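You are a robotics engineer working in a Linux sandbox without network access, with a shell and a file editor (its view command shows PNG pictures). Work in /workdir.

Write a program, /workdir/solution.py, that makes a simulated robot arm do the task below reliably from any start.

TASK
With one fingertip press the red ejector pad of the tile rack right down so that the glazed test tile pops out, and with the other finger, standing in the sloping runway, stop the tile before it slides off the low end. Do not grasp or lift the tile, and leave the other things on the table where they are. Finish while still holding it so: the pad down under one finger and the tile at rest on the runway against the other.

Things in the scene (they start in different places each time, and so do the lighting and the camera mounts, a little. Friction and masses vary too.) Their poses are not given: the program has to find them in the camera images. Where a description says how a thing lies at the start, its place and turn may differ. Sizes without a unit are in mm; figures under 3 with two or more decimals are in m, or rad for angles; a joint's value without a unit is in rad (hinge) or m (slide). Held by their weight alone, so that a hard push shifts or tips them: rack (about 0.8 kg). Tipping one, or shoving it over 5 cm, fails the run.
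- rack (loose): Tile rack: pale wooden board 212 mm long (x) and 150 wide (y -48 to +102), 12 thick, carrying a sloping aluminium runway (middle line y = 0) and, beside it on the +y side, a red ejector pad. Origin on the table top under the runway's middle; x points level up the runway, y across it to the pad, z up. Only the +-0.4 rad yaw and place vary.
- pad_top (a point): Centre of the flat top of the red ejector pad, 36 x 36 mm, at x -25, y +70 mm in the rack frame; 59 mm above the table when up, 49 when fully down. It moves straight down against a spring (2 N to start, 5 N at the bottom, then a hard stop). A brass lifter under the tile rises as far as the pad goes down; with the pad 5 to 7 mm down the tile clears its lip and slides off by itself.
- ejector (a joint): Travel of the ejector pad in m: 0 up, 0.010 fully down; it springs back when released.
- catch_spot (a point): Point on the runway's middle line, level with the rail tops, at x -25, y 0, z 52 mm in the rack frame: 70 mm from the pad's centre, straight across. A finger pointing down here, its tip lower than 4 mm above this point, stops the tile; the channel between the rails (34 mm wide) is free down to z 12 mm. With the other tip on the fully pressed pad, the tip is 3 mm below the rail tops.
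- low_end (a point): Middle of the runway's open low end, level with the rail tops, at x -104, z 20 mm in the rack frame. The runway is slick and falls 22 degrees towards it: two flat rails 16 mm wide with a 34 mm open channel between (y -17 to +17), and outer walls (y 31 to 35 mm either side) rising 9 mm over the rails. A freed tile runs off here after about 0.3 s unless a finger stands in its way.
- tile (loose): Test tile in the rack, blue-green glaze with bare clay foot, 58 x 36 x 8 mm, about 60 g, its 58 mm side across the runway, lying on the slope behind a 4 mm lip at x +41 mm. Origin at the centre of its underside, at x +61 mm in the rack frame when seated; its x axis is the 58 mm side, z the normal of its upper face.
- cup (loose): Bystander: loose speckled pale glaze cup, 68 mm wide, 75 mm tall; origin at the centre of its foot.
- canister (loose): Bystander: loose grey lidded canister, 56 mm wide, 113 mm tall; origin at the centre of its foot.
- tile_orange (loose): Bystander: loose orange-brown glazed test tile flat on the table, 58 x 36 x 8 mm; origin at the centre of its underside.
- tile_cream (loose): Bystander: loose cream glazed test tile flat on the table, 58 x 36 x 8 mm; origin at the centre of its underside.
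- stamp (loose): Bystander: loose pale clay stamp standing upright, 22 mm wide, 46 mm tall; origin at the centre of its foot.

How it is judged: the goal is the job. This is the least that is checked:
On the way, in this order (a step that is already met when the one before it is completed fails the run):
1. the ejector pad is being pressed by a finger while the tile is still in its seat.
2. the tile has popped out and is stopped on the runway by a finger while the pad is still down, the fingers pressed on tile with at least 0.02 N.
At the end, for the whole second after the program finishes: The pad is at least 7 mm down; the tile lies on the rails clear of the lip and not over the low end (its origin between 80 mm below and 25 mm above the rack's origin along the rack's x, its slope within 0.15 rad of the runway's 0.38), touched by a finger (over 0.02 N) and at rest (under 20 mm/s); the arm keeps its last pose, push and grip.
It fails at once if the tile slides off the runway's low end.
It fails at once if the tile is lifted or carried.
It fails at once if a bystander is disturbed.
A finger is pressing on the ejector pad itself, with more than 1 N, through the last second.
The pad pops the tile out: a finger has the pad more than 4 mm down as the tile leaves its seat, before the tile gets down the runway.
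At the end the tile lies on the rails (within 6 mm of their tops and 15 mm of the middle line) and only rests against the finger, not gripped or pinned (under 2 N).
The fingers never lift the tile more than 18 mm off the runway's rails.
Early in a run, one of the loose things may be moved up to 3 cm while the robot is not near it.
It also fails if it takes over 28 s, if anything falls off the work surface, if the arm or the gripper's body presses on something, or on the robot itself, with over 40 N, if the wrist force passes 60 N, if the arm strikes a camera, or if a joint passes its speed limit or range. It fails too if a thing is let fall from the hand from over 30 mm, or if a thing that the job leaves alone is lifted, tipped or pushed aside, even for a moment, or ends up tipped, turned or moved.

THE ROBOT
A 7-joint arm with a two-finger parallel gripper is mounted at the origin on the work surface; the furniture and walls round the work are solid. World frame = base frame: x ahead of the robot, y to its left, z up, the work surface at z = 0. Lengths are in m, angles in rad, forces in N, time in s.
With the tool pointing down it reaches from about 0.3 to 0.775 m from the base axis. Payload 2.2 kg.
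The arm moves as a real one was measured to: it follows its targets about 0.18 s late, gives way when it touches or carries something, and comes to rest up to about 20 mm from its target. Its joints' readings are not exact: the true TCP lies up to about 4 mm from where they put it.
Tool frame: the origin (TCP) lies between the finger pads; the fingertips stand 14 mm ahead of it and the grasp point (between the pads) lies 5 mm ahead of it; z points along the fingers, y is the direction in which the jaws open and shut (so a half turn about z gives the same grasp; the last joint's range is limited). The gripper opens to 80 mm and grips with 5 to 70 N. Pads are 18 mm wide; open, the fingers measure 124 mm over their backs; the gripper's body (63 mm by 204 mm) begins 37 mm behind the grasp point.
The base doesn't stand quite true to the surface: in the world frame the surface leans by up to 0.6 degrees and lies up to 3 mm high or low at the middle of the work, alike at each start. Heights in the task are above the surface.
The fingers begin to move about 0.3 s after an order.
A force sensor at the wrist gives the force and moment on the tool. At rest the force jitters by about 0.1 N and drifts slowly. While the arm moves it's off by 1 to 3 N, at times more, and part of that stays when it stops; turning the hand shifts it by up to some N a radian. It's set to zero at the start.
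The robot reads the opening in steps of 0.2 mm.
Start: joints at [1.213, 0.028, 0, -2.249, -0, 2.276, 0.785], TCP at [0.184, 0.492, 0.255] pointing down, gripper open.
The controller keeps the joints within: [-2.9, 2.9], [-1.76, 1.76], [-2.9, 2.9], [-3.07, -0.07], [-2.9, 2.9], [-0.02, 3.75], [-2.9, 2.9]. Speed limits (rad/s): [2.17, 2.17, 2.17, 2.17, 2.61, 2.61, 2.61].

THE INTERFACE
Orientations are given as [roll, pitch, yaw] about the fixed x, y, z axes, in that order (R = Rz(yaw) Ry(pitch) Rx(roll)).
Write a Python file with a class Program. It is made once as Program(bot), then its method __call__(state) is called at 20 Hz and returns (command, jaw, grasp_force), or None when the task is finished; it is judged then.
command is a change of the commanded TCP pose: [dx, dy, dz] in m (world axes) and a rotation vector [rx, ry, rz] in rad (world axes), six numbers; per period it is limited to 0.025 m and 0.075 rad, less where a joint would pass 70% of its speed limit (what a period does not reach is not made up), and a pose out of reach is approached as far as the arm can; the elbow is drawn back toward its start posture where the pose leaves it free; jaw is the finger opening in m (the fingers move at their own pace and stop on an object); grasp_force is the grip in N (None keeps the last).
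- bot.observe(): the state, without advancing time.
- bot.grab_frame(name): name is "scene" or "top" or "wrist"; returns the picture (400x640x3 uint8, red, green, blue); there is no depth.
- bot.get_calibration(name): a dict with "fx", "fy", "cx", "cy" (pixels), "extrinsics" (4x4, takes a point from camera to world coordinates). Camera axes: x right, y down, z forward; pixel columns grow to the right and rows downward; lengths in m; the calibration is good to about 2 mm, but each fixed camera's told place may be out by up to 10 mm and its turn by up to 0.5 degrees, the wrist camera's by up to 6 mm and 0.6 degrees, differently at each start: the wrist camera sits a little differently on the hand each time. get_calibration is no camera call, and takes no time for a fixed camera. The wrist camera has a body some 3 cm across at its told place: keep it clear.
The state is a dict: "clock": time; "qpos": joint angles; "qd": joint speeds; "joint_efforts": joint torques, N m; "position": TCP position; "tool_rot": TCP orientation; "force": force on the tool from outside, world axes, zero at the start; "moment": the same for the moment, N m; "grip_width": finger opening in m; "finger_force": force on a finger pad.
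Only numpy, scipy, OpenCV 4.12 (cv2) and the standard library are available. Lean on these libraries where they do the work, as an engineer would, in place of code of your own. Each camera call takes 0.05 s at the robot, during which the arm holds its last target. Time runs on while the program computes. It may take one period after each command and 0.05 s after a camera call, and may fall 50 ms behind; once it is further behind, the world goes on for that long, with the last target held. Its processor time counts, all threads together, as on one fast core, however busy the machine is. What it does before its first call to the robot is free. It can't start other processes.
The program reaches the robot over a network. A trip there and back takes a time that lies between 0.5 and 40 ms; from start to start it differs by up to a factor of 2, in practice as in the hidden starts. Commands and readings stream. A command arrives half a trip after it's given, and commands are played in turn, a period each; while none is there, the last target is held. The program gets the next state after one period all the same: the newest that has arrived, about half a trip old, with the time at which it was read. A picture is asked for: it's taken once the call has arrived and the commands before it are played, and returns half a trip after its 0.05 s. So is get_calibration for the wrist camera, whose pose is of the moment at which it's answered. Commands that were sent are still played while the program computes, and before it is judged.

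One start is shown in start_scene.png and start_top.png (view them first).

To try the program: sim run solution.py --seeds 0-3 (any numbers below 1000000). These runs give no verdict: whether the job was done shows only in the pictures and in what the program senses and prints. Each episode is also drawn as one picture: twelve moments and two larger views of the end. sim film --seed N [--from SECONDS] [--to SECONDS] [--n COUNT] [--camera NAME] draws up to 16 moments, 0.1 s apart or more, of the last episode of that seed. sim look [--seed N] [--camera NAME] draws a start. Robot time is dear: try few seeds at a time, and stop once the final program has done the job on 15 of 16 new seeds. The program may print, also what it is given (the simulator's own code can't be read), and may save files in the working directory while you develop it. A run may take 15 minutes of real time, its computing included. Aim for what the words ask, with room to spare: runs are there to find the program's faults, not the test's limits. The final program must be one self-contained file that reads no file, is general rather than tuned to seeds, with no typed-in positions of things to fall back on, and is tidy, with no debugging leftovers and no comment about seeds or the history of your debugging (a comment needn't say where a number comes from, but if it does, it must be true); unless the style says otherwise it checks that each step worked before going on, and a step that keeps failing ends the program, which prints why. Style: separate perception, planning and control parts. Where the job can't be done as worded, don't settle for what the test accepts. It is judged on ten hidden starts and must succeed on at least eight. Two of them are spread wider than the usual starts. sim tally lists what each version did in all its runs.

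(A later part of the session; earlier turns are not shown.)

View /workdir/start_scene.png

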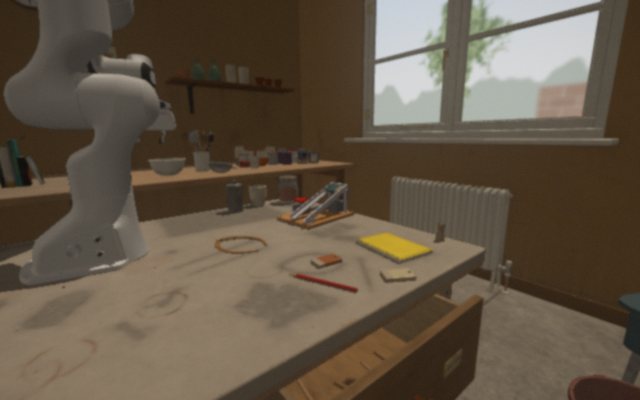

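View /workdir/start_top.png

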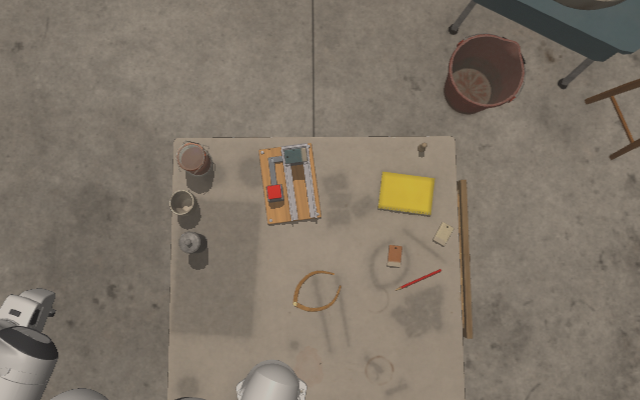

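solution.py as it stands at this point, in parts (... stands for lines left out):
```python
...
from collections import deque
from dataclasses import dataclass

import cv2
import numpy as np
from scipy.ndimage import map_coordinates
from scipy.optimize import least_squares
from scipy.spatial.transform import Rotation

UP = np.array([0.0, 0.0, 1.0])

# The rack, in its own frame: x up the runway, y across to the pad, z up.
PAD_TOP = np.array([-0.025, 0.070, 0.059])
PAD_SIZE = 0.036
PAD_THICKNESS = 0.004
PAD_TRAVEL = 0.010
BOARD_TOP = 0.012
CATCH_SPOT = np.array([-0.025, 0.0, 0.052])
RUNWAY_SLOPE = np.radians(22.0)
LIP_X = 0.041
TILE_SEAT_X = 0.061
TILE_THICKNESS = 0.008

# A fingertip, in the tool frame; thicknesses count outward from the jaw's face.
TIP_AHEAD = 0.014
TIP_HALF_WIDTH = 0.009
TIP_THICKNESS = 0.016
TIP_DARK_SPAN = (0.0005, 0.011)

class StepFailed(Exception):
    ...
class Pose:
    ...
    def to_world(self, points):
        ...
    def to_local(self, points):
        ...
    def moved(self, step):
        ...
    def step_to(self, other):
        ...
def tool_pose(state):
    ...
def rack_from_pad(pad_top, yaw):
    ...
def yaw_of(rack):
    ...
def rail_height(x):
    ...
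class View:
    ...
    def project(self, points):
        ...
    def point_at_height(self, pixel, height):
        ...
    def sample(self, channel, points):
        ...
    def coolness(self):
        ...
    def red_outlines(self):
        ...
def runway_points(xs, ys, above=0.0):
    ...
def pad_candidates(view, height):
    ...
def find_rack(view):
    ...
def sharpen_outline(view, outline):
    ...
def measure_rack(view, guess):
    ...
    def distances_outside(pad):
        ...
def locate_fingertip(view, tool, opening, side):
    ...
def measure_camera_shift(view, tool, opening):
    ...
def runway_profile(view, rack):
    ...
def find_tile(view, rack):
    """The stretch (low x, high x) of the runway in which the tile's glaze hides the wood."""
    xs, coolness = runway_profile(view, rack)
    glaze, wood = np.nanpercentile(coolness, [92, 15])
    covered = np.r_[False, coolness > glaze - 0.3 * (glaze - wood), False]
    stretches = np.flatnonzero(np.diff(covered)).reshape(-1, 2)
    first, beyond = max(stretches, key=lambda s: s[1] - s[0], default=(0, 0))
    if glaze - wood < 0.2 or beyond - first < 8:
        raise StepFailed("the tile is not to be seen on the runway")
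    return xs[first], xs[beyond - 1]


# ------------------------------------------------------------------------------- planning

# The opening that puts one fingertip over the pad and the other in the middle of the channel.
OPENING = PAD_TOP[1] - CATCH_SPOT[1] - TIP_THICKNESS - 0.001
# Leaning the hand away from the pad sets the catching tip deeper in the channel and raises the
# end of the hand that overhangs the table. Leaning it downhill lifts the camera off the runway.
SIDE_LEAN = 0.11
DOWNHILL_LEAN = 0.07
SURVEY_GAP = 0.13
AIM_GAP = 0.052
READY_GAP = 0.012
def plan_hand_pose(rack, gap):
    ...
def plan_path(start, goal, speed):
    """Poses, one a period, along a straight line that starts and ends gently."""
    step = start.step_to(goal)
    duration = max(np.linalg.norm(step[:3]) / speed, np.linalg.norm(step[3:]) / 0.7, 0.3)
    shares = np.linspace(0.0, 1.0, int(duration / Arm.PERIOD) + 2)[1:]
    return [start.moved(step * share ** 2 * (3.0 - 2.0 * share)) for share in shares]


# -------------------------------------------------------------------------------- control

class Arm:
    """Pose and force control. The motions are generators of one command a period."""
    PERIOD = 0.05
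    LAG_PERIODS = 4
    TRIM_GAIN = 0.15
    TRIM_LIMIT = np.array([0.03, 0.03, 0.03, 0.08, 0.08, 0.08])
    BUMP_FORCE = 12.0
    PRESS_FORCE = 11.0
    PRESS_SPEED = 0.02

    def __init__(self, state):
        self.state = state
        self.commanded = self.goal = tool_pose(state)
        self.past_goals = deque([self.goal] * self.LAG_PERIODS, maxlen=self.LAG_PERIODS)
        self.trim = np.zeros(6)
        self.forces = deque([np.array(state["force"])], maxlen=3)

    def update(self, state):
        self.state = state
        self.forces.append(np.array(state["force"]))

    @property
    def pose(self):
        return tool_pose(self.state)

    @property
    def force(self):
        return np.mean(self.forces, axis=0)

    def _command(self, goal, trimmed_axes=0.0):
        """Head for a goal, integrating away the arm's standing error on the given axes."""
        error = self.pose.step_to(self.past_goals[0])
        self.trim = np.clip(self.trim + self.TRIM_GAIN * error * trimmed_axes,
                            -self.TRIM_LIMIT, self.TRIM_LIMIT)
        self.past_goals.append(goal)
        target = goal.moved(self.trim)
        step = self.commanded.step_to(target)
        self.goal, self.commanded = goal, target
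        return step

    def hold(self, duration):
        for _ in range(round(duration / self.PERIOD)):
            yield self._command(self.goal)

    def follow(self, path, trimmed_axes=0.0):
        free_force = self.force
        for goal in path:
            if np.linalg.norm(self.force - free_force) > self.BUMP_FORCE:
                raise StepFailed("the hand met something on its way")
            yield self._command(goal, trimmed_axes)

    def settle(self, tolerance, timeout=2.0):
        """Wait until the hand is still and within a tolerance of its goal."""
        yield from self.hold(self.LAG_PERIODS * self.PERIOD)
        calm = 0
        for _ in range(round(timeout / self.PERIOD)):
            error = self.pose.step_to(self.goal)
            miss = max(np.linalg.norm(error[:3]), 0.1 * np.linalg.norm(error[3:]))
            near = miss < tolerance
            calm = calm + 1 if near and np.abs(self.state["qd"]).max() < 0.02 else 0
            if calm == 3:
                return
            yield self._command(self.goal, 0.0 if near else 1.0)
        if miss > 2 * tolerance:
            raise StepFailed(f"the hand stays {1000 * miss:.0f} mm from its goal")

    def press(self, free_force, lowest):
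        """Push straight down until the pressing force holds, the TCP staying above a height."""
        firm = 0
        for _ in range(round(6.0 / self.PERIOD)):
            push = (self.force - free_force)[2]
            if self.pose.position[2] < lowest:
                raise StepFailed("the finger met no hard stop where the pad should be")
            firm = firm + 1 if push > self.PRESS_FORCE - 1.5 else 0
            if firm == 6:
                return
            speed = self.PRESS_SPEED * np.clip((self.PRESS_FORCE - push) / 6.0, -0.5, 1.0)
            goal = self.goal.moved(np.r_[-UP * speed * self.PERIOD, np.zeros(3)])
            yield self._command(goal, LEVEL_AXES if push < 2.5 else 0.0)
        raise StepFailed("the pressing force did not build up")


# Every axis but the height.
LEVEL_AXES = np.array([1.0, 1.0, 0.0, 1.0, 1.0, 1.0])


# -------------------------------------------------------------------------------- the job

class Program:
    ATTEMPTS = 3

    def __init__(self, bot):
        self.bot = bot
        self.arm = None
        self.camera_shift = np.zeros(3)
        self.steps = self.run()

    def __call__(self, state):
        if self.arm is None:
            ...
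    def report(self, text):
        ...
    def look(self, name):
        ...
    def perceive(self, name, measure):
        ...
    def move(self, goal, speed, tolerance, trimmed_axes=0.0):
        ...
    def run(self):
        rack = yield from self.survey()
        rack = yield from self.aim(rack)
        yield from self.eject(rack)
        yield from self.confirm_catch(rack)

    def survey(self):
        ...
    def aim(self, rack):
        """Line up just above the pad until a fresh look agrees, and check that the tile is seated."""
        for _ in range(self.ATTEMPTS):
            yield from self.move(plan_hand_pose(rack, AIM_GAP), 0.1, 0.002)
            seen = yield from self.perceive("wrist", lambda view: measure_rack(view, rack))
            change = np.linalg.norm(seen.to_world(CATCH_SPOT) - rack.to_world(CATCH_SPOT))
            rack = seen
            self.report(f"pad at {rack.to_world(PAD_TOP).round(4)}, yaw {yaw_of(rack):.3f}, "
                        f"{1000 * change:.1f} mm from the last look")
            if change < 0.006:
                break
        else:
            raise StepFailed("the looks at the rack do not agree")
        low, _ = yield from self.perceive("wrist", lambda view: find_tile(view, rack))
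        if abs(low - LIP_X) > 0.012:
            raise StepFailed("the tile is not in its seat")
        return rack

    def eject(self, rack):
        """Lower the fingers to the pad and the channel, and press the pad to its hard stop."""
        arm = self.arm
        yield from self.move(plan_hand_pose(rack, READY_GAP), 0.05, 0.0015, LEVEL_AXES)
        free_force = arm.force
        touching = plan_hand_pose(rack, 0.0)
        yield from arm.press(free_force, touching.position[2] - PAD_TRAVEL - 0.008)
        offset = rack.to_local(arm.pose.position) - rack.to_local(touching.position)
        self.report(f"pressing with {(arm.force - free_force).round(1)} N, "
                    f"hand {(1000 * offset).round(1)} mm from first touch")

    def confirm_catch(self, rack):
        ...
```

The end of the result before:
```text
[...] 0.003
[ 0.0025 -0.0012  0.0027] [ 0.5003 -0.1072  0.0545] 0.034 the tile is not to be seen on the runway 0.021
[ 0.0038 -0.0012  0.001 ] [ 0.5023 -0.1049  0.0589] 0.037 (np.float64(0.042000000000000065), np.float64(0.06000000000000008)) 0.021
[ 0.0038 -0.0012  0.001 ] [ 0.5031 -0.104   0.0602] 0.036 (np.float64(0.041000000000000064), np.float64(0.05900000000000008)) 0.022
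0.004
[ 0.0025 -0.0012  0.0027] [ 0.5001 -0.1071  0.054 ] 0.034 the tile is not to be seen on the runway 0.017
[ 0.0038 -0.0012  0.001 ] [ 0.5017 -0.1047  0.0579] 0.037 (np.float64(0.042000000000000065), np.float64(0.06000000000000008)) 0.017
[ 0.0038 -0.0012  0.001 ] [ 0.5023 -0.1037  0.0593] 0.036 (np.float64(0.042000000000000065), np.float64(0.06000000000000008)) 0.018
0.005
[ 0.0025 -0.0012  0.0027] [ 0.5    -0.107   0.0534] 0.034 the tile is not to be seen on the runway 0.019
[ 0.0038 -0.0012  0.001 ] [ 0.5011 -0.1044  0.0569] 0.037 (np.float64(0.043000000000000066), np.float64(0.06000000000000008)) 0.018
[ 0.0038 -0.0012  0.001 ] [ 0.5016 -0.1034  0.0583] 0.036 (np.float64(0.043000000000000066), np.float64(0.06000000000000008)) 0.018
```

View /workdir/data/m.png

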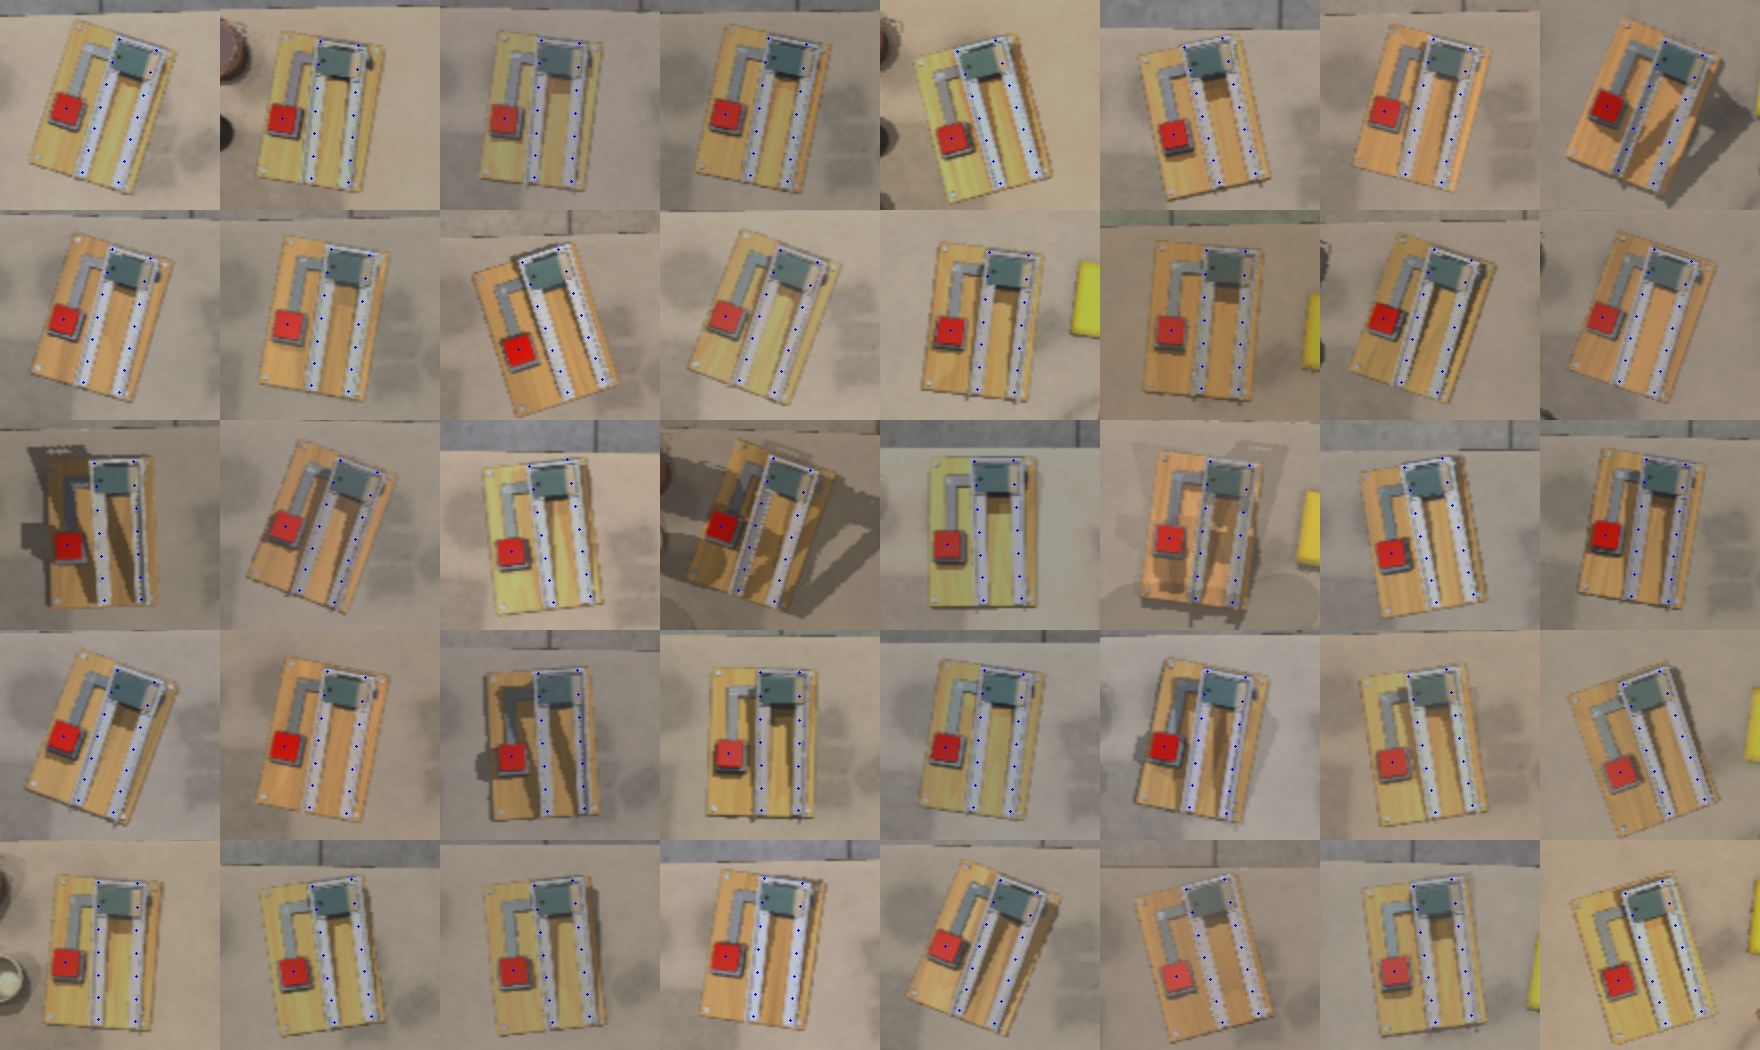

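```bash
cd /workdir; cat solution.py dev/hook.py > dev/rec.py; sim run dev/rec.py --seeds 3
cat > dev/trace.py <<'E'
import sys,pickle,glob; sys.path.insert(0,'.')
from solution import *
np.set_printoptions(precision=1,suppress=True,linewidth=170,floatmode='fixed',sign=' ')
log,vs=pickle.load(open(sorted(glob.glob('data/run_*'))[int(sys.argv[1])],'rb'))
for st,p,q,trim in log[::int(sys.argv[3])]:
    if st['clock']>float(sys.argv[2]): print('%.2f z%.1f'%(st['clock'],st['position'][2]*1e3),'err',Pose(p,Rotation.from_quat(q)).step_to(tool_pose(st))*1e3,'trim',trim*1e3,'F',st['force'],'%.1f %.3f'%(st['grip_width']*1e3,np.abs(st['qd']).max()))
E
python dev/trace.py -1 3 2
```

```text
seed 3: ran (15.75 s)
  peaks (forces smoothed over 0.04 s; joint_speed as a share of its limit): {'wrist_N': 11.68, 'joint_speed': 0.31}
  printed:
    [ 0.00 s] rack seen from above at [ 0.528 -0.177], yaw 0.08
    [ 4.97 s] wrist camera is [ 4.2 -1.   0.5] mm from its told place
    [ 8.10 s] pad at [ 0.5018 -0.1035  0.0601], yaw 0.038, 3.8 mm from the last look
    [13.71 s] pressing with [-2.9  1.  10.5] N, hand [ -0.2   0.3 -11.1] mm from first touch
    [13.78 s] tile [-0.016  0.025]
    [14.14 s] tile [-0.016  0.025]
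    data/run_1799214175725.pkl
seed 3 drawn, picture: /workdir/pics/film_2_3.png
1 run
3.06 z198.7 err [ -5.2   1.6  -1.9 -18.6 -10.5  -9.2] trim [ 0.0  0.0  0.0  0.0  0.0  0.0] F [ 0.2 -1.5 -0.4] 52.9 0.200
3.16 z198.5 err [ -4.8   2.3  -2.1 -16.9 -10.6  -8.2] trim [ 0.0  0.0  0.0  0.0  0.0  0.0] F [ 0.3 -1.5 -0.4] 52.9 0.191
3.26 z198.3 err [ -4.6   2.5  -2.3 -15.3 -10.8  -8.1] trim [ 0.0  0.0  0.0  0.0  0.0  0.0] F [ 0.4 -1.6 -0.3] 52.9 0.186
3.36 z198.1 err [ -4.5   2.5  -2.5 -13.7 -10.9  -8.4] trim [ 0.0  0.0  0.0  0.0  0.0  0.0] F [ 0.3 -1.8 -0.4] 52.9 0.179
3.46 z197.9 err [ -4.4   2.5  -2.7 -12.1 -11.1  -8.7] trim [ 0.0  0.0  0.0  0.0  0.0  0.0] F [ 0.1 -1.7 -0.4] 52.9 0.173
3.56 z197.7 err [ -4.3   2.6  -2.9 -10.7 -11.3  -8.9] trim [ 0.0  0.0  0.0  0.0  0.0  0.0] F [ 0.1 -1.6 -0.2] 52.9 0.165
3.66 z197.6 err [ -4.1   2.7  -3.0  -9.2 -11.5  -8.9] trim [ 0.0  0.0  0.0  0.0  0.0  0.0] F [ 0.1 -1.7 -0.3] 52.9 0.159
3.76 z197.4 err [ -4.0   2.9  -3.2  -7.8 -11.7  -8.9] trim [ 0.0  0.0  0.0  0.0  0.0  0.0] F [ 0.0 -1.5 -0.4] 52.9 0.153
3.86 z197.3 err [ -3.8   3.0  -3.3  -6.5 -11.9  -9.0] trim [ 0.0  0.0  0.0  0.0  0.0  0.0] F [-0.2 -1.3 -0.4] 52.9 0.148
3.96 z197.2 err [ -3.7   3.1  -3.4  -5.2 -12.1  -9.0] trim [ 0.0  0.0  0.0  0.0  0.0  0.0] F [ 0.1 -1.4 -0.3] 52.9 0.143
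4.06 z197.1 err [ -3.6   3.2  -3.5  -3.9 -12.3  -9.1] trim [ 0.0  0.0  0.0  0.0  0.0  0.0] F [ 0.1 -1.5 -0.2] 52.9 0.138
4.16 z197.0 err [ -3.5   3.3  -3.6  -2.7 -12.5  -9.2] trim [ 0.0  0.0  0.0  0.0  0.0  0.0] F [ 0.1 -1.5 -0.3] 52.9 0.133
4.26 z196.9 err [ -3.4   3.5  -3.7  -1.5 -12.7  -9.2] trim [ 0.0  0.0  0.0  0.0  0.0  0.0] F [ 0.1 -1.4 -0.2] 52.9 0.127
4.36 z196.8 err [ -3.3   3.6  -3.8  -0.4 -12.9  -9.3] trim [ 0.0  0.0  0.0  0.0  0.0  0.0] F [-0.0 -1.6 -0.2] 52.9 0.123
4.46 z196.7 err [ -3.2   3.7  -3.9   0.7 -13.1  -9.3] trim [ 0.0  0.0  0.0  0.0  0.0  0.0] F [-0.3 -1.4 -0.1] 52.9 0.119
4.56 z196.6 err [ -3.1   3.8  -4.0   1.8 -13.3  -9.3] trim [ 0.0  0.0  0.0  0.0  0.0  0.0] F [-0.2 -1.4 -0.2] 52.9 0.114
4.66 z196.6 err [ -3.1   3.8  -4.1   2.3 -13.4  -8.8] trim [ 0.0  0.0  0.0  0.0  0.0  0.0] F [-0.2 -1.4 -0.0] 52.9 0.111
4.76 z196.5 err [ -3.0   3.8  -4.1   2.6 -13.3  -8.1] trim [ 0.0  0.0  0.0  0.0  0.0  0.0] F [-0.2 -1.3 -0.2] 52.9 0.106
4.86 z196.4 err [ -3.0   3.7  -4.2   2.8 -13.2  -7.3] trim [ 0.0  0.0  0.0  0.0  0.0  0.0] F [-0.2 -1.2 -0.1] 52.9 0.104
5.08 z196.3 err [ -3.1   3.4  -0.9   3.2 -13.1  -4.1] trim [ 0.0  0.0  0.0  0.0  0.0  0.0] F [-0.1 -1.5 -0.1] 52.9 0.047
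5.18 z196.3 err [ -3.2   2.9   8.1   3.4 -13.1   0.9] trim [ 0.0  0.0  0.0  0.0  0.0  0.0] F [-0.2 -1.3 -0.3] 52.9 0.051
5.28 z196.0 err [ -3.4   2.4  20.6   4.1 -12.8   8.0] trim [ 0.0  0.0  0.0  0.0  0.0  0.0] F [ 0.0 -1.3 -0.1] 52.9 0.082
5.38 z193.1 err [-4.1  1.8 32.4  4.8 -8.2 16.1] trim [ 0.0  0.0  0.0  0.0  0.0  0.0] F [ 0.5 -1.4  0.6] 52.9 0.105
5.48 z185.6 err [-3.9  0.4 39.6  0.4 -4.3 23.1] trim [ 0.0  0.0  0.0  0.0  0.0  0.0] F [ 0.1 -1.5  0.7] 52.9 0.234
5.58 z173.1 err [-3.3 -0.4 39.8 -4.3 -1.8 23.7] trim [ 0.0  0.0  0.0  0.0  0.0  0.0] F [ 0.6 -1.6  0.2] 52.9 0.341
5.68 z157.4 err [-2.9  0.0 33.1 -6.7  1.3 18.0] trim [ 0.0  0.0  0.0  0.0  0.0  0.0] F [-0.1 -1.4  0.3] 52.9 0.367
5.78 z141.6 err [-2.7  1.1 20.8 -8.5  5.3  9.9] trim [ 0.0  0.0  0.0  0.0  0.0  0.0] F [ 0.5 -1.9 -0.7] 52.9 0.340
5.88 z128.6 err [ -2.9   2.1   7.8 -10.2   9.3   2.9] trim [ 0.0  0.0  0.0  0.0  0.0  0.0] F [-0.4 -0.4 -1.3] 52.9 0.246
5.98 z120.5 err [ -3.5   2.5  -0.3 -11.4  12.9   0.5] trim [ 0.0  0.0  0.0  0.0  0.0  0.0] F [ 0.1 -1.1 -0.9] 52.9 0.114
6.08 z118.0 err [ -3.8   2.5  -2.8 -10.7  14.0  -0.3] trim [ 1.1 -0.8  0.8  3.3 -4.2  0.0] F [ 0.2 -1.1 -0.9] 52.9 0.086
6.18 z117.9 err [-3.7  2.2 -2.9 -9.3 12.6 -1.7] trim [ 2.2 -1.4  1.6  6.2 -8.1  0.4] F [ 0.5 -1.1  0.2] 52.9 0.095
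6.28 z118.0 err [-3.5  1.6 -2.8 -8.1 10.4 -3.6] trim [  3.3  -2.0   2.5   8.7 -11.4   1.3] F [ 0.3 -1.1 -0.1] 52.9 0.105
6.38 z118.1 err [-3.2  1.0 -2.7 -6.7  8.2 -5.5] trim [  4.3  -2.3   3.3  10.8 -14.0   2.9] F [ 0.4 -1.1 -0.3] 52.9 0.104
6.48 z118.6 err [-2.5  0.5 -2.2 -4.8  5.9 -7.3] trim [  5.1  -2.5   4.0  12.4 -15.9   4.9] F [ 0.2 -1.3  0.0] 52.9 0.097
6.58 z119.3 err [-1.5  0.1 -1.5 -3.1  3.0 -7.4] trim [  5.6  -2.5   4.5  13.5 -17.1   7.2] F [ 0.1 -1.0  0.1] 52.9 0.089
6.68 z120.0 err [-0.4 -0.2 -0.8 -1.7  0.2 -6.2] trim [  5.6  -2.5   4.5  13.5 -17.1   7.2] F [ 0.0 -1.0  0.0] 52.9 0.080
6.78 z120.5 err [ 0.4 -0.3 -0.3 -0.4 -2.0 -5.1] trim [  5.6  -2.5   4.5  13.5 -17.1   7.2] F [ 0.4 -1.3 -0.1] 52.9 0.067
6.88 z120.7 err [ 0.8 -0.2 -0.1  1.0 -3.1 -5.1] trim [  5.6  -2.5   4.5  13.5 -17.1   7.2] F [ 0.0 -1.3 -0.3] 52.9 0.061
6.98 z120.7 err [ 0.9 -0.0 -0.1  2.5 -3.5 -5.2] trim [  5.6  -2.5   4.5  13.5 -17.1   7.2] F [-0.0 -1.2 -0.3] 52.9 0.055
7.08 z120.7 err [ 0.9  0.2 -0.1  3.9 -3.9 -5.4] trim [  5.6  -2.5   4.5  13.5 -17.1   7.2] F [-0.0 -1.5 -0.2] 52.9 0.053
7.18 z120.6 err [ 1.0  0.4 -0.2  5.2 -4.2 -5.6] trim [  5.6  -2.5   4.5  13.5 -17.1   7.2] F [ 0.0 -1.5 -0.3] 52.9 0.053
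7.28 z120.6 err [ 1.0  0.5 -0.2  6.5 -4.5 -5.9] trim [  5.6  -2.5   4.5  13.5 -17.1   7.2] F [ 0.1 -1.7 -0.2] 52.9 0.049
7.38 z120.6 err [ 1.0  0.6 -0.2  7.8 -4.8 -6.2] trim [  5.6  -2.5   4.5  13.5 -17.1   7.2] F [-0.1 -1.5 -0.3] 52.9 0.046
7.48 z120.6 err [ 1.1  0.7 -0.2  9.0 -5.1 -6.5] trim [  5.6  -2.5   4.5  13.5 -17.1   7.2] F [-0.1 -1.6 -0.4] 52.9 0.047
7.58 z120.6 err [ 1.1  0.8 -0.2 10.1 -5.5 -6.8] trim [  5.6  -2.5   4.5  13.5 -17.1   7.2] F [ 0.1 -1.7 -0.4] 52.9 0.042
7.68 z120.6 err [ 1.2  0.9 -0.2 11.0 -6.0 -7.0] trim [  5.6  -2.5   4.5  13.5 -17.1   7.2] F [-0.0 -1.5 -0.2] 52.9 0.042
7.78 z120.6 err [ 1.3  1.0 -0.2 12.0 -6.5 -7.3] trim [  5.6  -2.5   4.5  13.5 -17.1   7.2] F [ 0.1 -1.7 -0.4] 52.9 0.042
7.88 z120.6 err [ 1.3  1.1 -0.2 12.9 -7.0 -7.5] trim [  5.6  -2.5   4.5  13.5 -17.1   7.2] F [ 0.1 -1.6 -0.2] 52.9 0.041
7.98 z120.6 err [ 1.4  1.2 -0.2 13.7 -7.5 -7.8] trim [  5.6  -2.5   4.5  13.5 -17.1   7.2] F [ 0.0 -1.6 -0.4] 52.9 0.038
8.21 z120.7 err [ 1.4  1.2  1.6 15.4 -8.4 -8.4] trim [  5.1  -2.9   4.5   8.9 -14.6   9.6] F [-0.0 -1.7 -0.4] 52.9 0.020
8.31 z120.7 err [ 1.2  1.0  6.4 15.6 -8.6 -8.7] trim [  4.7  -3.3   4.5   4.2 -12.0  12.1] F [-0.0 -1.7 -0.3] 52.9 0.009
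8.41 z120.7 err [ 1.0  0.8 13.0 14.9 -9.0 -7.8] trim [ 4.2 -3.7  4.5 -0.4 -9.4 14.5] F [ 0.1 -1.9 -0.4] 52.9 0.035
8.51 z120.5 err [ 0.9  0.3 20.1 12.1 -9.8 -4.4] trim [ 3.7 -4.0  4.5 -4.2 -6.5 15.9] F [ 0.2 -1.7 -0.1] 52.9 0.049
8.61 z118.0 err [  0.6  -0.3  24.7   8.0 -10.0  -1.2] trim [ 3.3 -4.1  4.5 -6.9 -3.5 16.3] F [ 0.5 -1.4 -0.0] 52.9 0.108
8.71 z112.4 err [ 0.0 -0.6 24.8  3.6 -8.3  1.4] trim [ 3.0 -4.1  4.5 -8.4 -0.8 15.9] F [ 0.4 -1.3 -0.0] 52.9 0.160
8.81 z104.7 err [-1.0 -0.5 20.5 -0.1 -4.9  3.4] trim [ 3.1 -4.1  4.5 -8.6  1.0 14.9] F [ 0.1 -1.7  0.1] 52.9 0.182
8.91 z97.0 err [-2.1 -0.1 13.2 -2.7 -0.7  5.1] trim [ 3.3 -4.0  4.5 -8.3  1.4 14.2] F [ 0.2 -1.7 -0.7] 52.9 0.158
9.01 z91.0 err [-3.1  0.4  7.3 -4.0  2.9  6.4] trim [ 3.3 -4.0  4.5 -8.3  1.4 14.2] F [ 0.7 -1.6 -0.9] 52.9 0.099
9.11 z88.1 err [-3.7  0.7  4.4 -4.3  4.8  7.6] trim [ 3.8 -4.1  3.9 -7.7  0.6 13.1] F [ 0.4 -1.2 -0.9] 52.9 0.033
9.21 z87.7 err [-3.7  0.6  4.0 -4.2  4.9  8.8] trim [ 4.9 -4.3  2.7 -6.4 -0.9 10.5] F [ 0.0 -1.4 -0.1] 52.9 0.036
9.31 z88.1 err [-3.2  0.4  4.3 -3.7  3.6  8.5] trim [ 5.9 -4.5  1.4 -5.3 -2.1  7.9] F [-0.1 -1.5 -0.0] 52.9 0.041
9.41 z88.3 err [-2.7  0.2  4.6 -3.1  1.7  7.7] trim [ 6.8 -4.6  0.1 -4.3 -2.7  5.6] F [-0.1 -1.4 -0.3] 52.9 0.047
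9.51 z88.0 err [-2.0 -0.0  4.3 -2.6  0.0  6.9] trim [ 7.4 -4.6 -1.3 -3.5 -2.8  3.5] F [ 0.3 -1.5 -0.1] 52.9 0.042
9.61 z87.0 err [-1.4 -0.2  3.3 -2.0 -0.9  6.2] trim [ 7.9 -4.5 -2.3 -2.8 -2.6  1.5] F [-0.0 -1.5 -0.0] 52.9 0.047
9.71 z85.6 err [-0.8 -0.4  1.8 -1.4 -1.2  5.6] trim [ 8.1 -4.4 -3.0 -2.4 -2.3 -0.2] F [-0.0 -1.5 -0.1] 52.9 0.051
9.81 z84.1 err [-0.3 -0.4  0.3 -0.6 -1.1  5.3] trim [ 8.1 -4.4 -3.0 -2.4 -2.3 -0.2] F [ 0.2 -1.4 -0.2] 52.9 0.044
9.91 z82.9 err [ 0.2 -0.4 -0.9  0.2 -0.9  5.0] trim [ 8.1 -4.4 -3.0 -2.4 -2.3 -0.2] F [ 0.2 -1.5 -0.0] 52.9 0.029
10.01 z82.3 err [ 0.5 -0.3 -1.5  1.0 -0.9  4.8] trim [ 8.1 -4.4 -2.8 -2.5 -2.1 -0.9] F [ 0.2 -1.5 -0.1] 52.9 0.026
10.11 z82.2 err [ 0.6 -0.3 -1.6  1.4 -1.2  5.3] trim [ 7.9 -4.3 -2.3 -2.9 -1.8 -2.5] F [ 0.2 -1.2 -0.2] 52.9 0.024
10.21 z82.3 err [ 0.7 -0.4 -1.5  1.4 -1.5  6.1] trim [ 7.7 -4.1 -1.8 -3.3 -1.4 -4.2] F [ 0.2 -1.4 -0.0] 52.9 0.020
10.31 z82.3 err [ 0.8 -0.6 -1.4  1.3 -1.6  7.1] trim [ 7.5 -4.0 -1.4 -3.7 -0.9 -6.3] F [ 0.1 -1.6 -0.2] 52.9 0.019
10.41 z82.3 err [ 0.7 -0.6 -1.4  1.0 -1.4  7.5] trim [ 7.2 -3.8 -1.0 -4.1 -0.5 -8.5] F [ 0.1 -1.5 -0.3] 52.9 0.021
10.51 z82.3 err [ 0.7 -0.6 -1.4  0.7 -1.0  6.4] trim [  7.0  -3.6  -0.6  -4.3  -0.1 -10.6] F [-0.0 -1.4 -0.0] 52.9 0.035
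10.61 z82.4 err [ 0.8 -0.5 -1.4  0.4 -0.5  4.6] trim [  6.8  -3.5  -0.1  -4.4   0.0 -12.1] F [ 0.1 -1.4 -0.2] 52.9 0.042
10.71 z82.4 err [ 0.8 -0.3 -1.4  0.3  0.1  2.8] trim [  6.5  -3.4   0.3  -4.5   0.1 -13.1] F [ 0.2 -1.4 -0.3] 52.9 0.038
10.81 z82.4 err [ 0.9 -0.2 -1.4  0.2  0.5  1.2] trim [  6.3  -3.3   0.7  -4.6  -0.0 -13.5] F [ 0.1 -1.4 -0.3] 52.9 0.030
10.91 z82.4 err [ 0.9 -0.1 -1.4  0.2  0.7  0.1] trim [  6.0  -3.3   1.1  -4.7  -0.2 -13.6] F [ 0.2 -1.5 -0.1] 52.9 0.022
11.01 z82.4 err [ 0.9 -0.1 -1.3  0.3  0.9 -0.6] trim [  5.7  -3.2   1.5  -4.7  -0.5 -13.5] F [ 0.2 -1.3 -0.3] 52.9 0.020
11.11 z82.4 err [ 0.9 -0.2 -0.3  0.4  0.9 -1.0] trim [  5.5  -3.2   1.7  -4.9  -0.8 -13.2] F [ 0.1 -1.4 -0.2] 52.9 0.021
11.21 z82.5 err [ 0.9 -0.2  1.7  0.5  0.9 -1.0] trim [  5.2  -3.1   1.7  -5.0  -1.0 -12.9] F [ 0.2 -1.4 -0.2] 52.9 0.020
11.31 z82.5 err [ 1.0 -0.3  3.8  0.6  0.3 -0.9] trim [  4.9  -3.0   1.7  -5.2  -1.2 -12.6] F [ 0.1 -1.4 -0.4] 52.9 0.023
11.41 z82.6 err [ 1.2 -0.4  5.9  0.6 -0.8 -1.0] trim [  4.6  -2.9   1.7  -5.3  -1.0 -12.3] F [ 0.1 -1.3 -0.4] 52.9 0.020
11.51 z82.5 err [ 1.4 -0.5  7.8  0.5 -1.8 -1.0] trim [  4.2  -2.8   1.7  -5.5  -0.6 -12.0] F [ 0.0 -1.3 -0.4] 52.9 0.021
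11.61 z81.6 err [ 1.4 -0.5  8.9  0.3 -2.2 -0.9] trim [  3.8  -2.7   1.7  -5.6   0.1 -11.7] F [ 0.1 -1.3 -0.3] 52.9 0.035
11.71 z79.8 err [ 1.1 -0.4  9.1  0.0 -2.0 -0.7] trim [  3.4  -2.5   1.7  -5.6   0.7 -11.5] F [-0.0 -1.2 -0.1] 52.9 0.047
11.81 z77.6 err [ 0.7 -0.3  8.8 -0.2 -1.2 -0.4] trim [  3.2  -2.4   1.7  -5.6   1.1 -11.4] F [-0.3 -1.4 -0.7] 52.9 0.053
11.91 z75.2 err [ 0.3 -0.1  8.5 -0.4 -0.3 -0.2] trim [  3.0  -2.4   1.7  -5.5   1.3 -11.3] F [ 0.6 -1.5 -0.5] 52.9 0.052
12.01 z73.1 err [-0.1 -0.0  8.3 -0.6  0.4 -0.0] trim [  3.0  -2.4   1.7  -5.3   1.2 -11.3] F [ 0.4 -1.4 -0.7] 52.9 0.048
12.11 z71.0 err [-0.4  0.1  8.3 -0.7  0.7 -0.1] trim [  3.1  -2.4   1.7  -5.1   1.0 -11.3] F [ 0.5 -1.4  1.6] 52.9 0.056
12.21 z70.2 err [-0.3  0.1  9.4 -0.9 -0.4 -0.3] trim [  3.2  -2.4   1.7  -4.8   1.1 -11.2] F [-0.4 -1.3  2.0] 52.9 0.022
12.31 z69.8 err [-0.3  0.1 11.1 -0.6 -0.8 -0.4] trim [  3.2  -2.4   1.7  -4.7   1.1 -11.1] F [-0.6 -1.2  2.8] 53.1 0.024
12.41 z69.4 err [-0.3  0.1 12.6 -0.4 -1.1 -0.4] trim [  3.2  -2.4   1.7  -4.7   1.1 -11.1] F [-0.5 -1.4  3.2] 53.1 0.022
12.51 z68.3 err [-0.3  0.1 13.6 -0.5 -1.8 -0.4] trim [  3.2  -2.4   1.7  -4.7   1.1 -11.1] F [-0.7 -1.1  3.3] 53.1 0.041
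12.61 z66.9 err [-0.3  0.1 14.2 -1.0 -2.6 -0.4] trim [  3.2  -2.4   1.7  -4.7   1.1 -11.1] F [-0.3 -1.1  3.4] 53.1 0.050
12.71 z65.4 err [-0.3  0.2 14.7 -1.7 -3.6 -0.5] trim [  3.2  -2.4   1.7  -4.7   1.1 -11.1] F [-0.4 -1.1  4.0] 53.1 0.048
12.81 z64.0 err [-0.3  0.2 15.3 -2.2 -4.5 -0.4] trim [  3.2  -2.4   1.7  -4.7   1.1 -11.1] F [-0.4 -1.2  4.4] 53.1 0.045
12.91 z62.4 err [-0.4  0.2 15.7 -2.7 -4.9 -0.9] trim [  3.2  -2.4   1.7  -4.7   1.1 -11.1] F [ 0.7 -0.6  4.5] 53.1 0.049
13.01 z61.0 err [-0.4  0.3 16.3 -3.3 -6.1 -1.1] trim [  3.2  -2.4   1.7  -4.7   1.1 -11.1] F [-0.1 -1.1  4.9] 53.1 0.044
13.11 z60.7 err [-0.3  0.3 17.2 -3.4 -6.9 -0.7] trim [  3.2  -2.4   1.7  -4.7   1.1 -11.1] F [-2.4 -0.7  8.7] 53.1 0.022
13.21 z60.7 err [-0.3  0.3 17.9 -3.0 -7.0 -0.3] trim [  3.2  -2.4   1.7  -4.7   1.1 -11.1] F [-2.3 -0.5  8.6] 53.1 0.016
13.31 z60.7 err [-0.3  0.3 18.6 -2.7 -7.1  0.2] trim [  3.2  -2.4   1.7  -4.7   1.1 -11.1] F [-2.2 -0.6  9.0] 53.1 0.017
13.41 z60.7 err [-0.3  0.3 19.2 -2.6 -7.1  0.4] trim [  3.2  -2.4   1.7  -4.7   1.1 -11.1] F [-2.4 -0.7  9.4] 53.1 0.017
13.51 z60.7 err [-0.3  0.3 19.6 -2.5 -7.1  0.5] trim [  3.2  -2.4   1.7  -4.7   1.1 -11.1] F [-2.6 -0.5 10.0] 53.1 0.015
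13.61 z60.6 err [-0.3  0.3 19.8 -2.4 -7.1  0.6] trim [  3.2  -2.4   1.7  -4.7   1.1 -11.1] F [-2.8 -0.4 10.1] 53.1 0.016
13.71 z60.6 err [-0.3  0.3 19.9 -2.4 -7.1  0.6] trim [  3.2  -2.4   1.7  -4.7   1.1 -11.1] F [-2.9 -0.5 10.5] 53.1 0.015
13.88 z60.6 err [-0.2  0.3 19.9 -2.3 -7.1  0.8] trim [  3.2  -2.4   1.7  -4.7   1.1 -11.1] F [-3.0 -0.4 10.6] 53.1 0.009
13.97 z60.6 err [-0.2  0.3 19.9 -2.3 -7.0  0.9] trim [  3.2  -2.4   1.7  -4.7   1.1 -11.1] F [-3.0 -0.4 10.6] 53.1 0.010
14.07 z60.6 err [-0.2  0.3 19.9 -2.3 -7.0  0.9] trim [  3.2  -2.4   1.7  -4.7   1.1 -11.1] F [-3.1 -0.3 10.6] 53.1 0.012
14.24 z60.6 err [-0.2  0.3 19.9 -2.3 -6.8  0.9] trim [  3.2  -2.4   1.7  -4.7   1.1 -11.1] F [-3.0 -0.3 10.6] 53.1 0.009
14.34 z60.6 err [-0.2  0.3 19.9 -2.3 -6.8  0.9] trim [  3.2  -2.4   1.7  -4.7   1.1 -11.1] F [-3.0 -0.3 10.7] 53.1 0.011
14.44 z60.6 err [-0.2  0.3 19.9 -2.3 -6.7  0.9] trim [  3.2  -2.4   1.7  -4.7   1.1 -11.1] F [-3.0 -0.3 10.7] 53.1 0.010
```

View /workdir/pics/film_2_3.png

```bash
cd /workdir; sim film --seed 3 --from 12.0 --to 13.5 --n 16 --camera wrist
```

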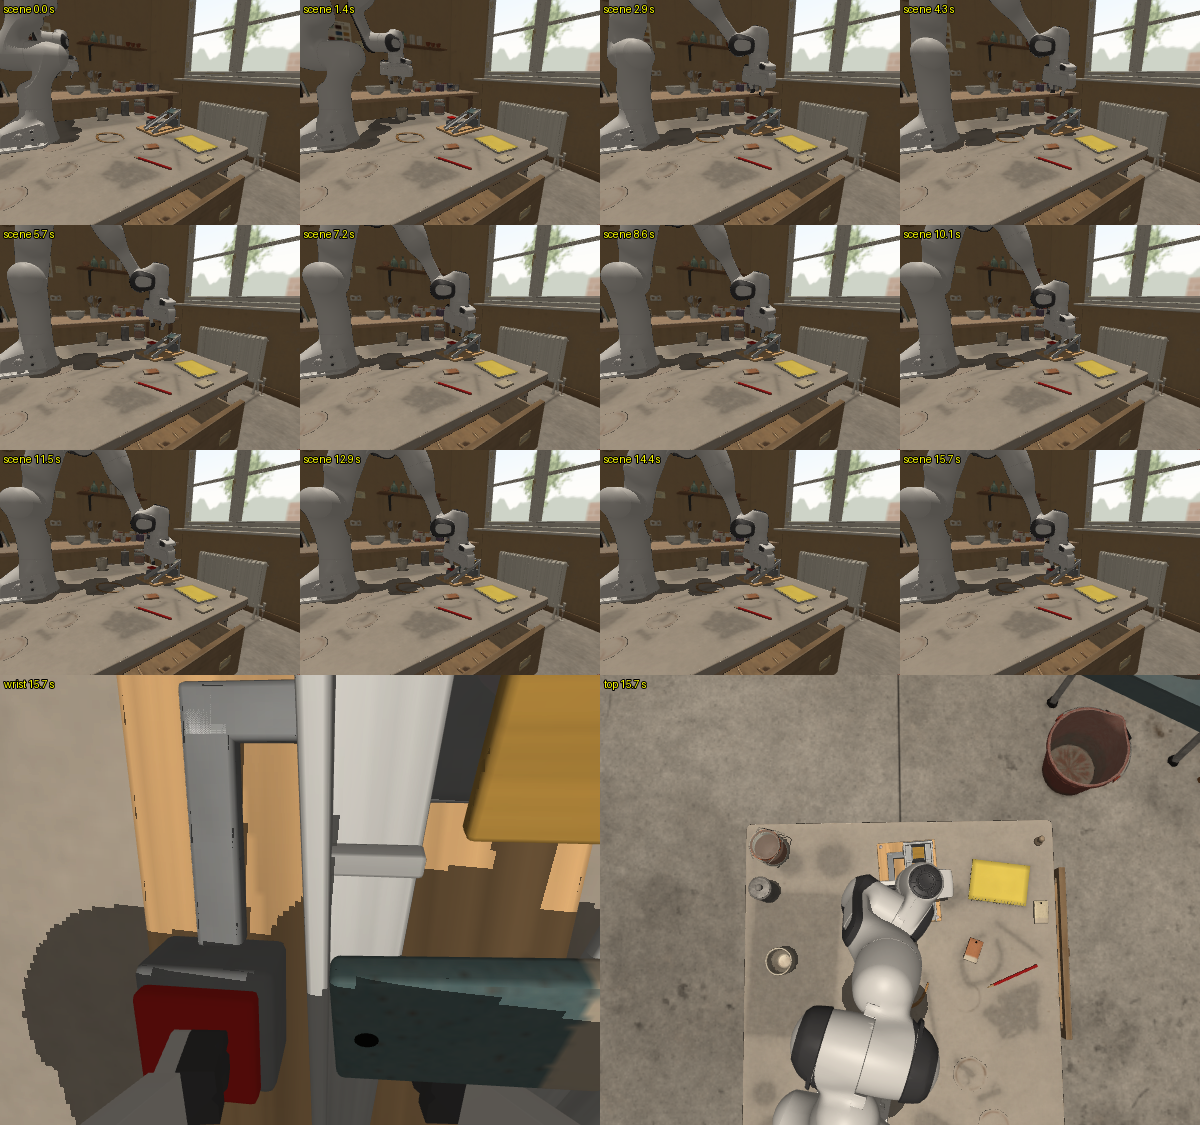

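```text
picture: /workdir/pics/part_0_3.png
```

View /workdir/pics/part_0_3.png

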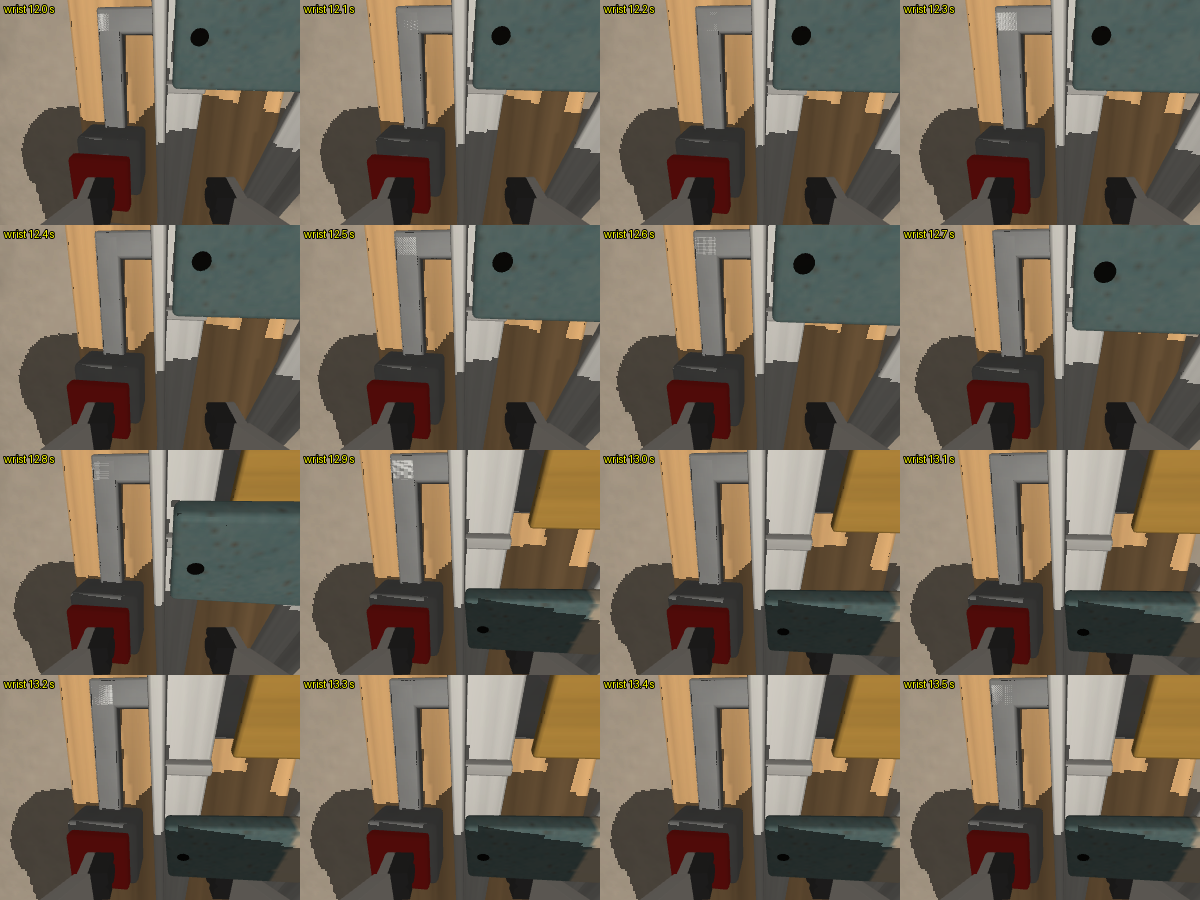

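```bash
cd /workdir; python - <<'E'
s=open('solution.py').read()
def rep(a,b):
    global s
    assert s.count(a)==1,a
    s=s.replace(a,b)
rep('''        calm = 0
        for _ in range(round(timeout / self.PERIOD)):
            error = self.pose.step_to(self.goal)
            miss = max(np.linalg.norm(error[:3]), 0.1 * np.linalg.norm(error[3:]))
            near = miss < tolerance
            calm = calm + 1 if near and np.abs(self.state["qd"]).max() < 0.02 else 0
            if calm == 3:
                return
            yield self._command(self.goal, 0.0 if near else 1.0)
''','''        calm, previous = 0, self.pose
        for _ in range(round(timeout / self.PERIOD)):
            miss = size_of(self.pose.step_to(self.goal))
            speed = size_of(previous.step_to(self.pose)) / self.PERIOD
            calm = calm + 1 if miss < tolerance and speed < 0.005 else 0
            if calm == 4:
                return
            previous = self.pose
            yield self._command(self.goal, 0.0 if miss < 0.7 * tolerance else 1.0)
''')
rep('''

# Every axis but the height.
LEVEL_AXES = np.array([1.0, 1.0, 0.0, 1.0, 1.0, 1.0])
''','')
rep('''class Arm:
''','''# Every axis but the height.
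LEVEL_AXES = np.array([1.0, 1.0, 0.0, 1.0, 1.0, 1.0])


def size_of(step):
    """A pose step as one length, its turn counted at a lever of 0.1 m."""
    return max(np.linalg.norm(step[:3]), 0.1 * np.linalg.norm(step[3:]))


class Arm:
''')
rep('''    PERIOD = 0.05
''','')
rep('''UP = np.array''','''PERIOD = 0.05
UP = np.array''')
s=s.replace('self.PERIOD','PERIOD').replace('Arm.PERIOD','PERIOD')
rep('''TILE_THICKNESS = 0.008
''','''TILE_LENGTH = 0.036
TILE_THICKNESS = 0.008
''')
rep('''    return xs[first], xs[beyond - 1]
''','''    return xs[first], xs[beyond - 1]


def is_seated(tile):
    return abs(tile[0] - LIP_X) < 0.012


def is_at_finger(tile):
    """Whether the tile stretches one tile's length up the runway from the catching finger."""
    finger_face = CATCH_SPOT[0] + TIP_HALF_WIDTH
    return tile[0] < finger_face + 0.006 and abs(tile[1] - finger_face - TILE_LENGTH) < 0.012
''')
rep('''        rack = yield from self.aim(rack)
        yield from self.eject(rack)
        yield from self.confirm_catch(rack)
''','''        for _ in range(self.PRESS_ATTEMPTS):
            rack = yield from self.aim(rack)
            free_force = yield from self.lower(rack)
            try:
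                yield from self.press_pad(rack, free_force)
                yield from self.confirm_catch(rack, free_force)
                return
            except StepFailed as reason:
                # Raising the hand would let a freed tile run off the runway.
                if not is_seated((yield from self.look_for_tile(rack))):
                    raise
                self.report(f"backing off: {reason}")
        raise StepFailed("pressing does not free the tile")

    def look_for_tile(self, rack):
        return (yield from self.perceive("wrist", lambda view: find_tile(view, rack)))
''')
rep('''    ATTEMPTS = 3
''','''    ATTEMPTS = 3
    PRESS_ATTEMPTS = 2
''')
rep('''        low, _ = yield from self.perceive("wrist", lambda view: find_tile(view, rack))
        if abs(low - LIP_X) > 0.012:
''','''        if not is_seated((yield from self.look_for_tile(rack))):
''')
s=s[:s.index('    def eject(')]+'''    def lower(self, rack):
        """Bring the fingers over the pad and the channel; return the force read there untouched."""
        yield from self.move(plan_hand_pose(rack, READY_GAP), 0.05, 0.002, LEVEL_AXES)
        return self.arm.force

    def press_pad(self, rack, free_force):
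        """Press the pad to its hard stop, and check that the stop came at the right height."""
        touching = plan_hand_pose(rack, 0.0).position
        yield from self.arm.press(free_force, touching[2] - PAD_TRAVEL - 0.008)
        offset = rack.rotation.inv().apply(self.arm.pose.position - touching)
        self.report(f"pressing with {(self.arm.force - free_force).round(1)} N, "
                    f"hand {(1000 * offset).round(1)} mm from the raised pad")
        if -offset[2] < PAD_TRAVEL - 0.005:
            raise StepFailed("the hand was stopped before the pad was down")

    def confirm_catch(self, rack, free_force):
        """Wait for the tile to lie still at the finger, and check that the pad is still held."""
        before = yield from self.look_for_tile(rack)
        for _ in range(5):
            yield from self.arm.hold(0.3)
            tile = yield from self.look_for_tile(rack)
            if is_at_finger(tile) and abs(tile[1] - before[1]) < 0.0015:
                break
            before = tile
        else:
            raise StepFailed("the tile did not come to rest at the finger")
        push = (self.arm.force - free_force)[2]
        if push < PAD_SPRING_FORCE + 1.0:
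            raise StepFailed("the finger no longer holds the pad right down")
        self.report(f"done: pad held with {push:.1f} N, tile at rest from x = "
                    f"{1000 * tile[0]:.0f} to {1000 * tile[1]:.0f} mm")
'''
rep('''BOARD_TOP =''','''PAD_SPRING_FORCE = 5.0
BOARD_TOP =''')
open('solution.py','w').write(s)
E
cat solution.py dev/hook.py > dev/rec.py; sim run dev/rec.py --seeds 5,20,23,25,36
```

```text
seed 5: ran (10.83 s)
  peaks (forces smoothed over 0.04 s; joint_speed as a share of its limit): {'wrist_N': 11.56, 'joint_speed': 0.25}
  printed:
    [ 0.00 s] rack seen from above at [0.527 0.039], yaw -0.15
    [ 3.02 s] wrist camera is [ 0.8 -2.2 -4.8] mm from its told place
    [ 4.95 s] pad at [0.5181 0.1141 0.0576], yaw -0.206, 5.3 mm from the last look
    [ 9.11 s] pressing with [-4.8 -0.8 10.3] N, hand [-0.2 -0.3 -8.5] mm from the raised pad
    [ 9.53 s] done: pad held with 10.7 N, tile at rest from x = -18 to 23 mm
    data/run_1799214241075.pkl
seed 20: ran (10.63 s)
  peaks (forces smoothed over 0.04 s; joint_speed as a share of its limit): {'wrist_N': 12.34, 'joint_speed': 0.27}
  printed:
    [ 0.00 s] rack seen from above at [ 0.533 -0.048], yaw 0.03
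    [ 3.12 s] wrist camera is [ 4.2 -1.   0.5] mm from its told place
    [ 5.05 s] pad at [0.5135 0.0294 0.0594], yaw -0.005, 4.9 mm from the last look
    [ 8.91 s] pressing with [-3.8  0.2 10.7] N, hand [  0.5  -0.2 -10.4] mm from the raised pad
    [ 9.33 s] done: pad held with 11.1 N, tile at rest from x = -15 to 26 mm
    data/run_1799214239302.pkl
seed 23: ran (11.13 s)
  peaks (forces smoothed over 0.04 s; joint_speed as a share of its limit): {'wrist_N': 12.56, 'joint_speed': 0.25}
  printed:
    [ 0.00 s] rack seen from above at [0.539 0.009], yaw -0.30
    [ 3.23 s] wrist camera is [ 5.6 -1.2  3.5] mm from its told place
    [ 5.10 s] pad at [0.539  0.088  0.0596], yaw -0.339, 5.9 mm from the last look
    [ 9.41 s] pressing with [-5.1  0.1 10.6] N, hand [ -0.5   0.2 -10.3] mm from the raised pad
    [ 9.83 s] done: pad held with 11.0 N, tile at rest from x = -17 to 24 mm
    data/run_1799214240511.pkl
seed 25: ran (11.91 s)
  peaks (forces smoothed over 0.04 s; joint_speed as a share of its limit): {'wrist_N': 11.93, 'joint_speed': 0.32}
  printed:
    [ 0.00 s] rack seen from above at [ 0.513 -0.19 ], yaw -0.07
    [ 3.48 s] wrist camera is [ 8.1  3.3 -1.2] mm from its told place
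    [ 6.16 s] pad at [ 0.5074 -0.117   0.0588], yaw -0.131, 3.7 mm from the last look
    [10.18 s] pressing with [-3.9  0.9 10.6] N, hand [-0.4  0.2 -9.8] mm from the raised pad
    [10.61 s] done: pad held with 10.9 N, tile at rest from x = -18 to 25 mm
    data/run_1799214241617.pkl
seed 36: ran (10.85 s)
  peaks (forces smoothed over 0.04 s; joint_speed as a share of its limit): {'wrist_N': 11.93, 'joint_speed': 0.27}
  printed:
    [ 0.00 s] rack seen from above at [0.513 0.004], yaw -0.05
    [ 3.06 s] wrist camera is [ 5.3 -3.2 -5. ] mm from its told place
    [ 4.88 s] pad at [0.5033 0.0783 0.0583], yaw -0.100, 4.9 mm from the last look
    [ 9.13 s] pressing with [-4.4 -0.7 10.3] N, hand [ 0.6 -0.2 -9.3] mm from the raised pad
    [ 9.55 s] done: pad held with 10.6 N, tile at rest from x = -16 to 25 mm
    data/run_1799214249908.pkl
seed 5 drawn, picture: /workdir/pics/film_7_5.png
seed 20 drawn, picture: /workdir/pics/film_7_20.png
seed 23 drawn, picture: /workdir/pics/film_7_23.png
seed 25 drawn, picture: /workdir/pics/film_7_25.png
seed 36 drawn, picture: /workdir/pics/film_7_36.png
5 run
```

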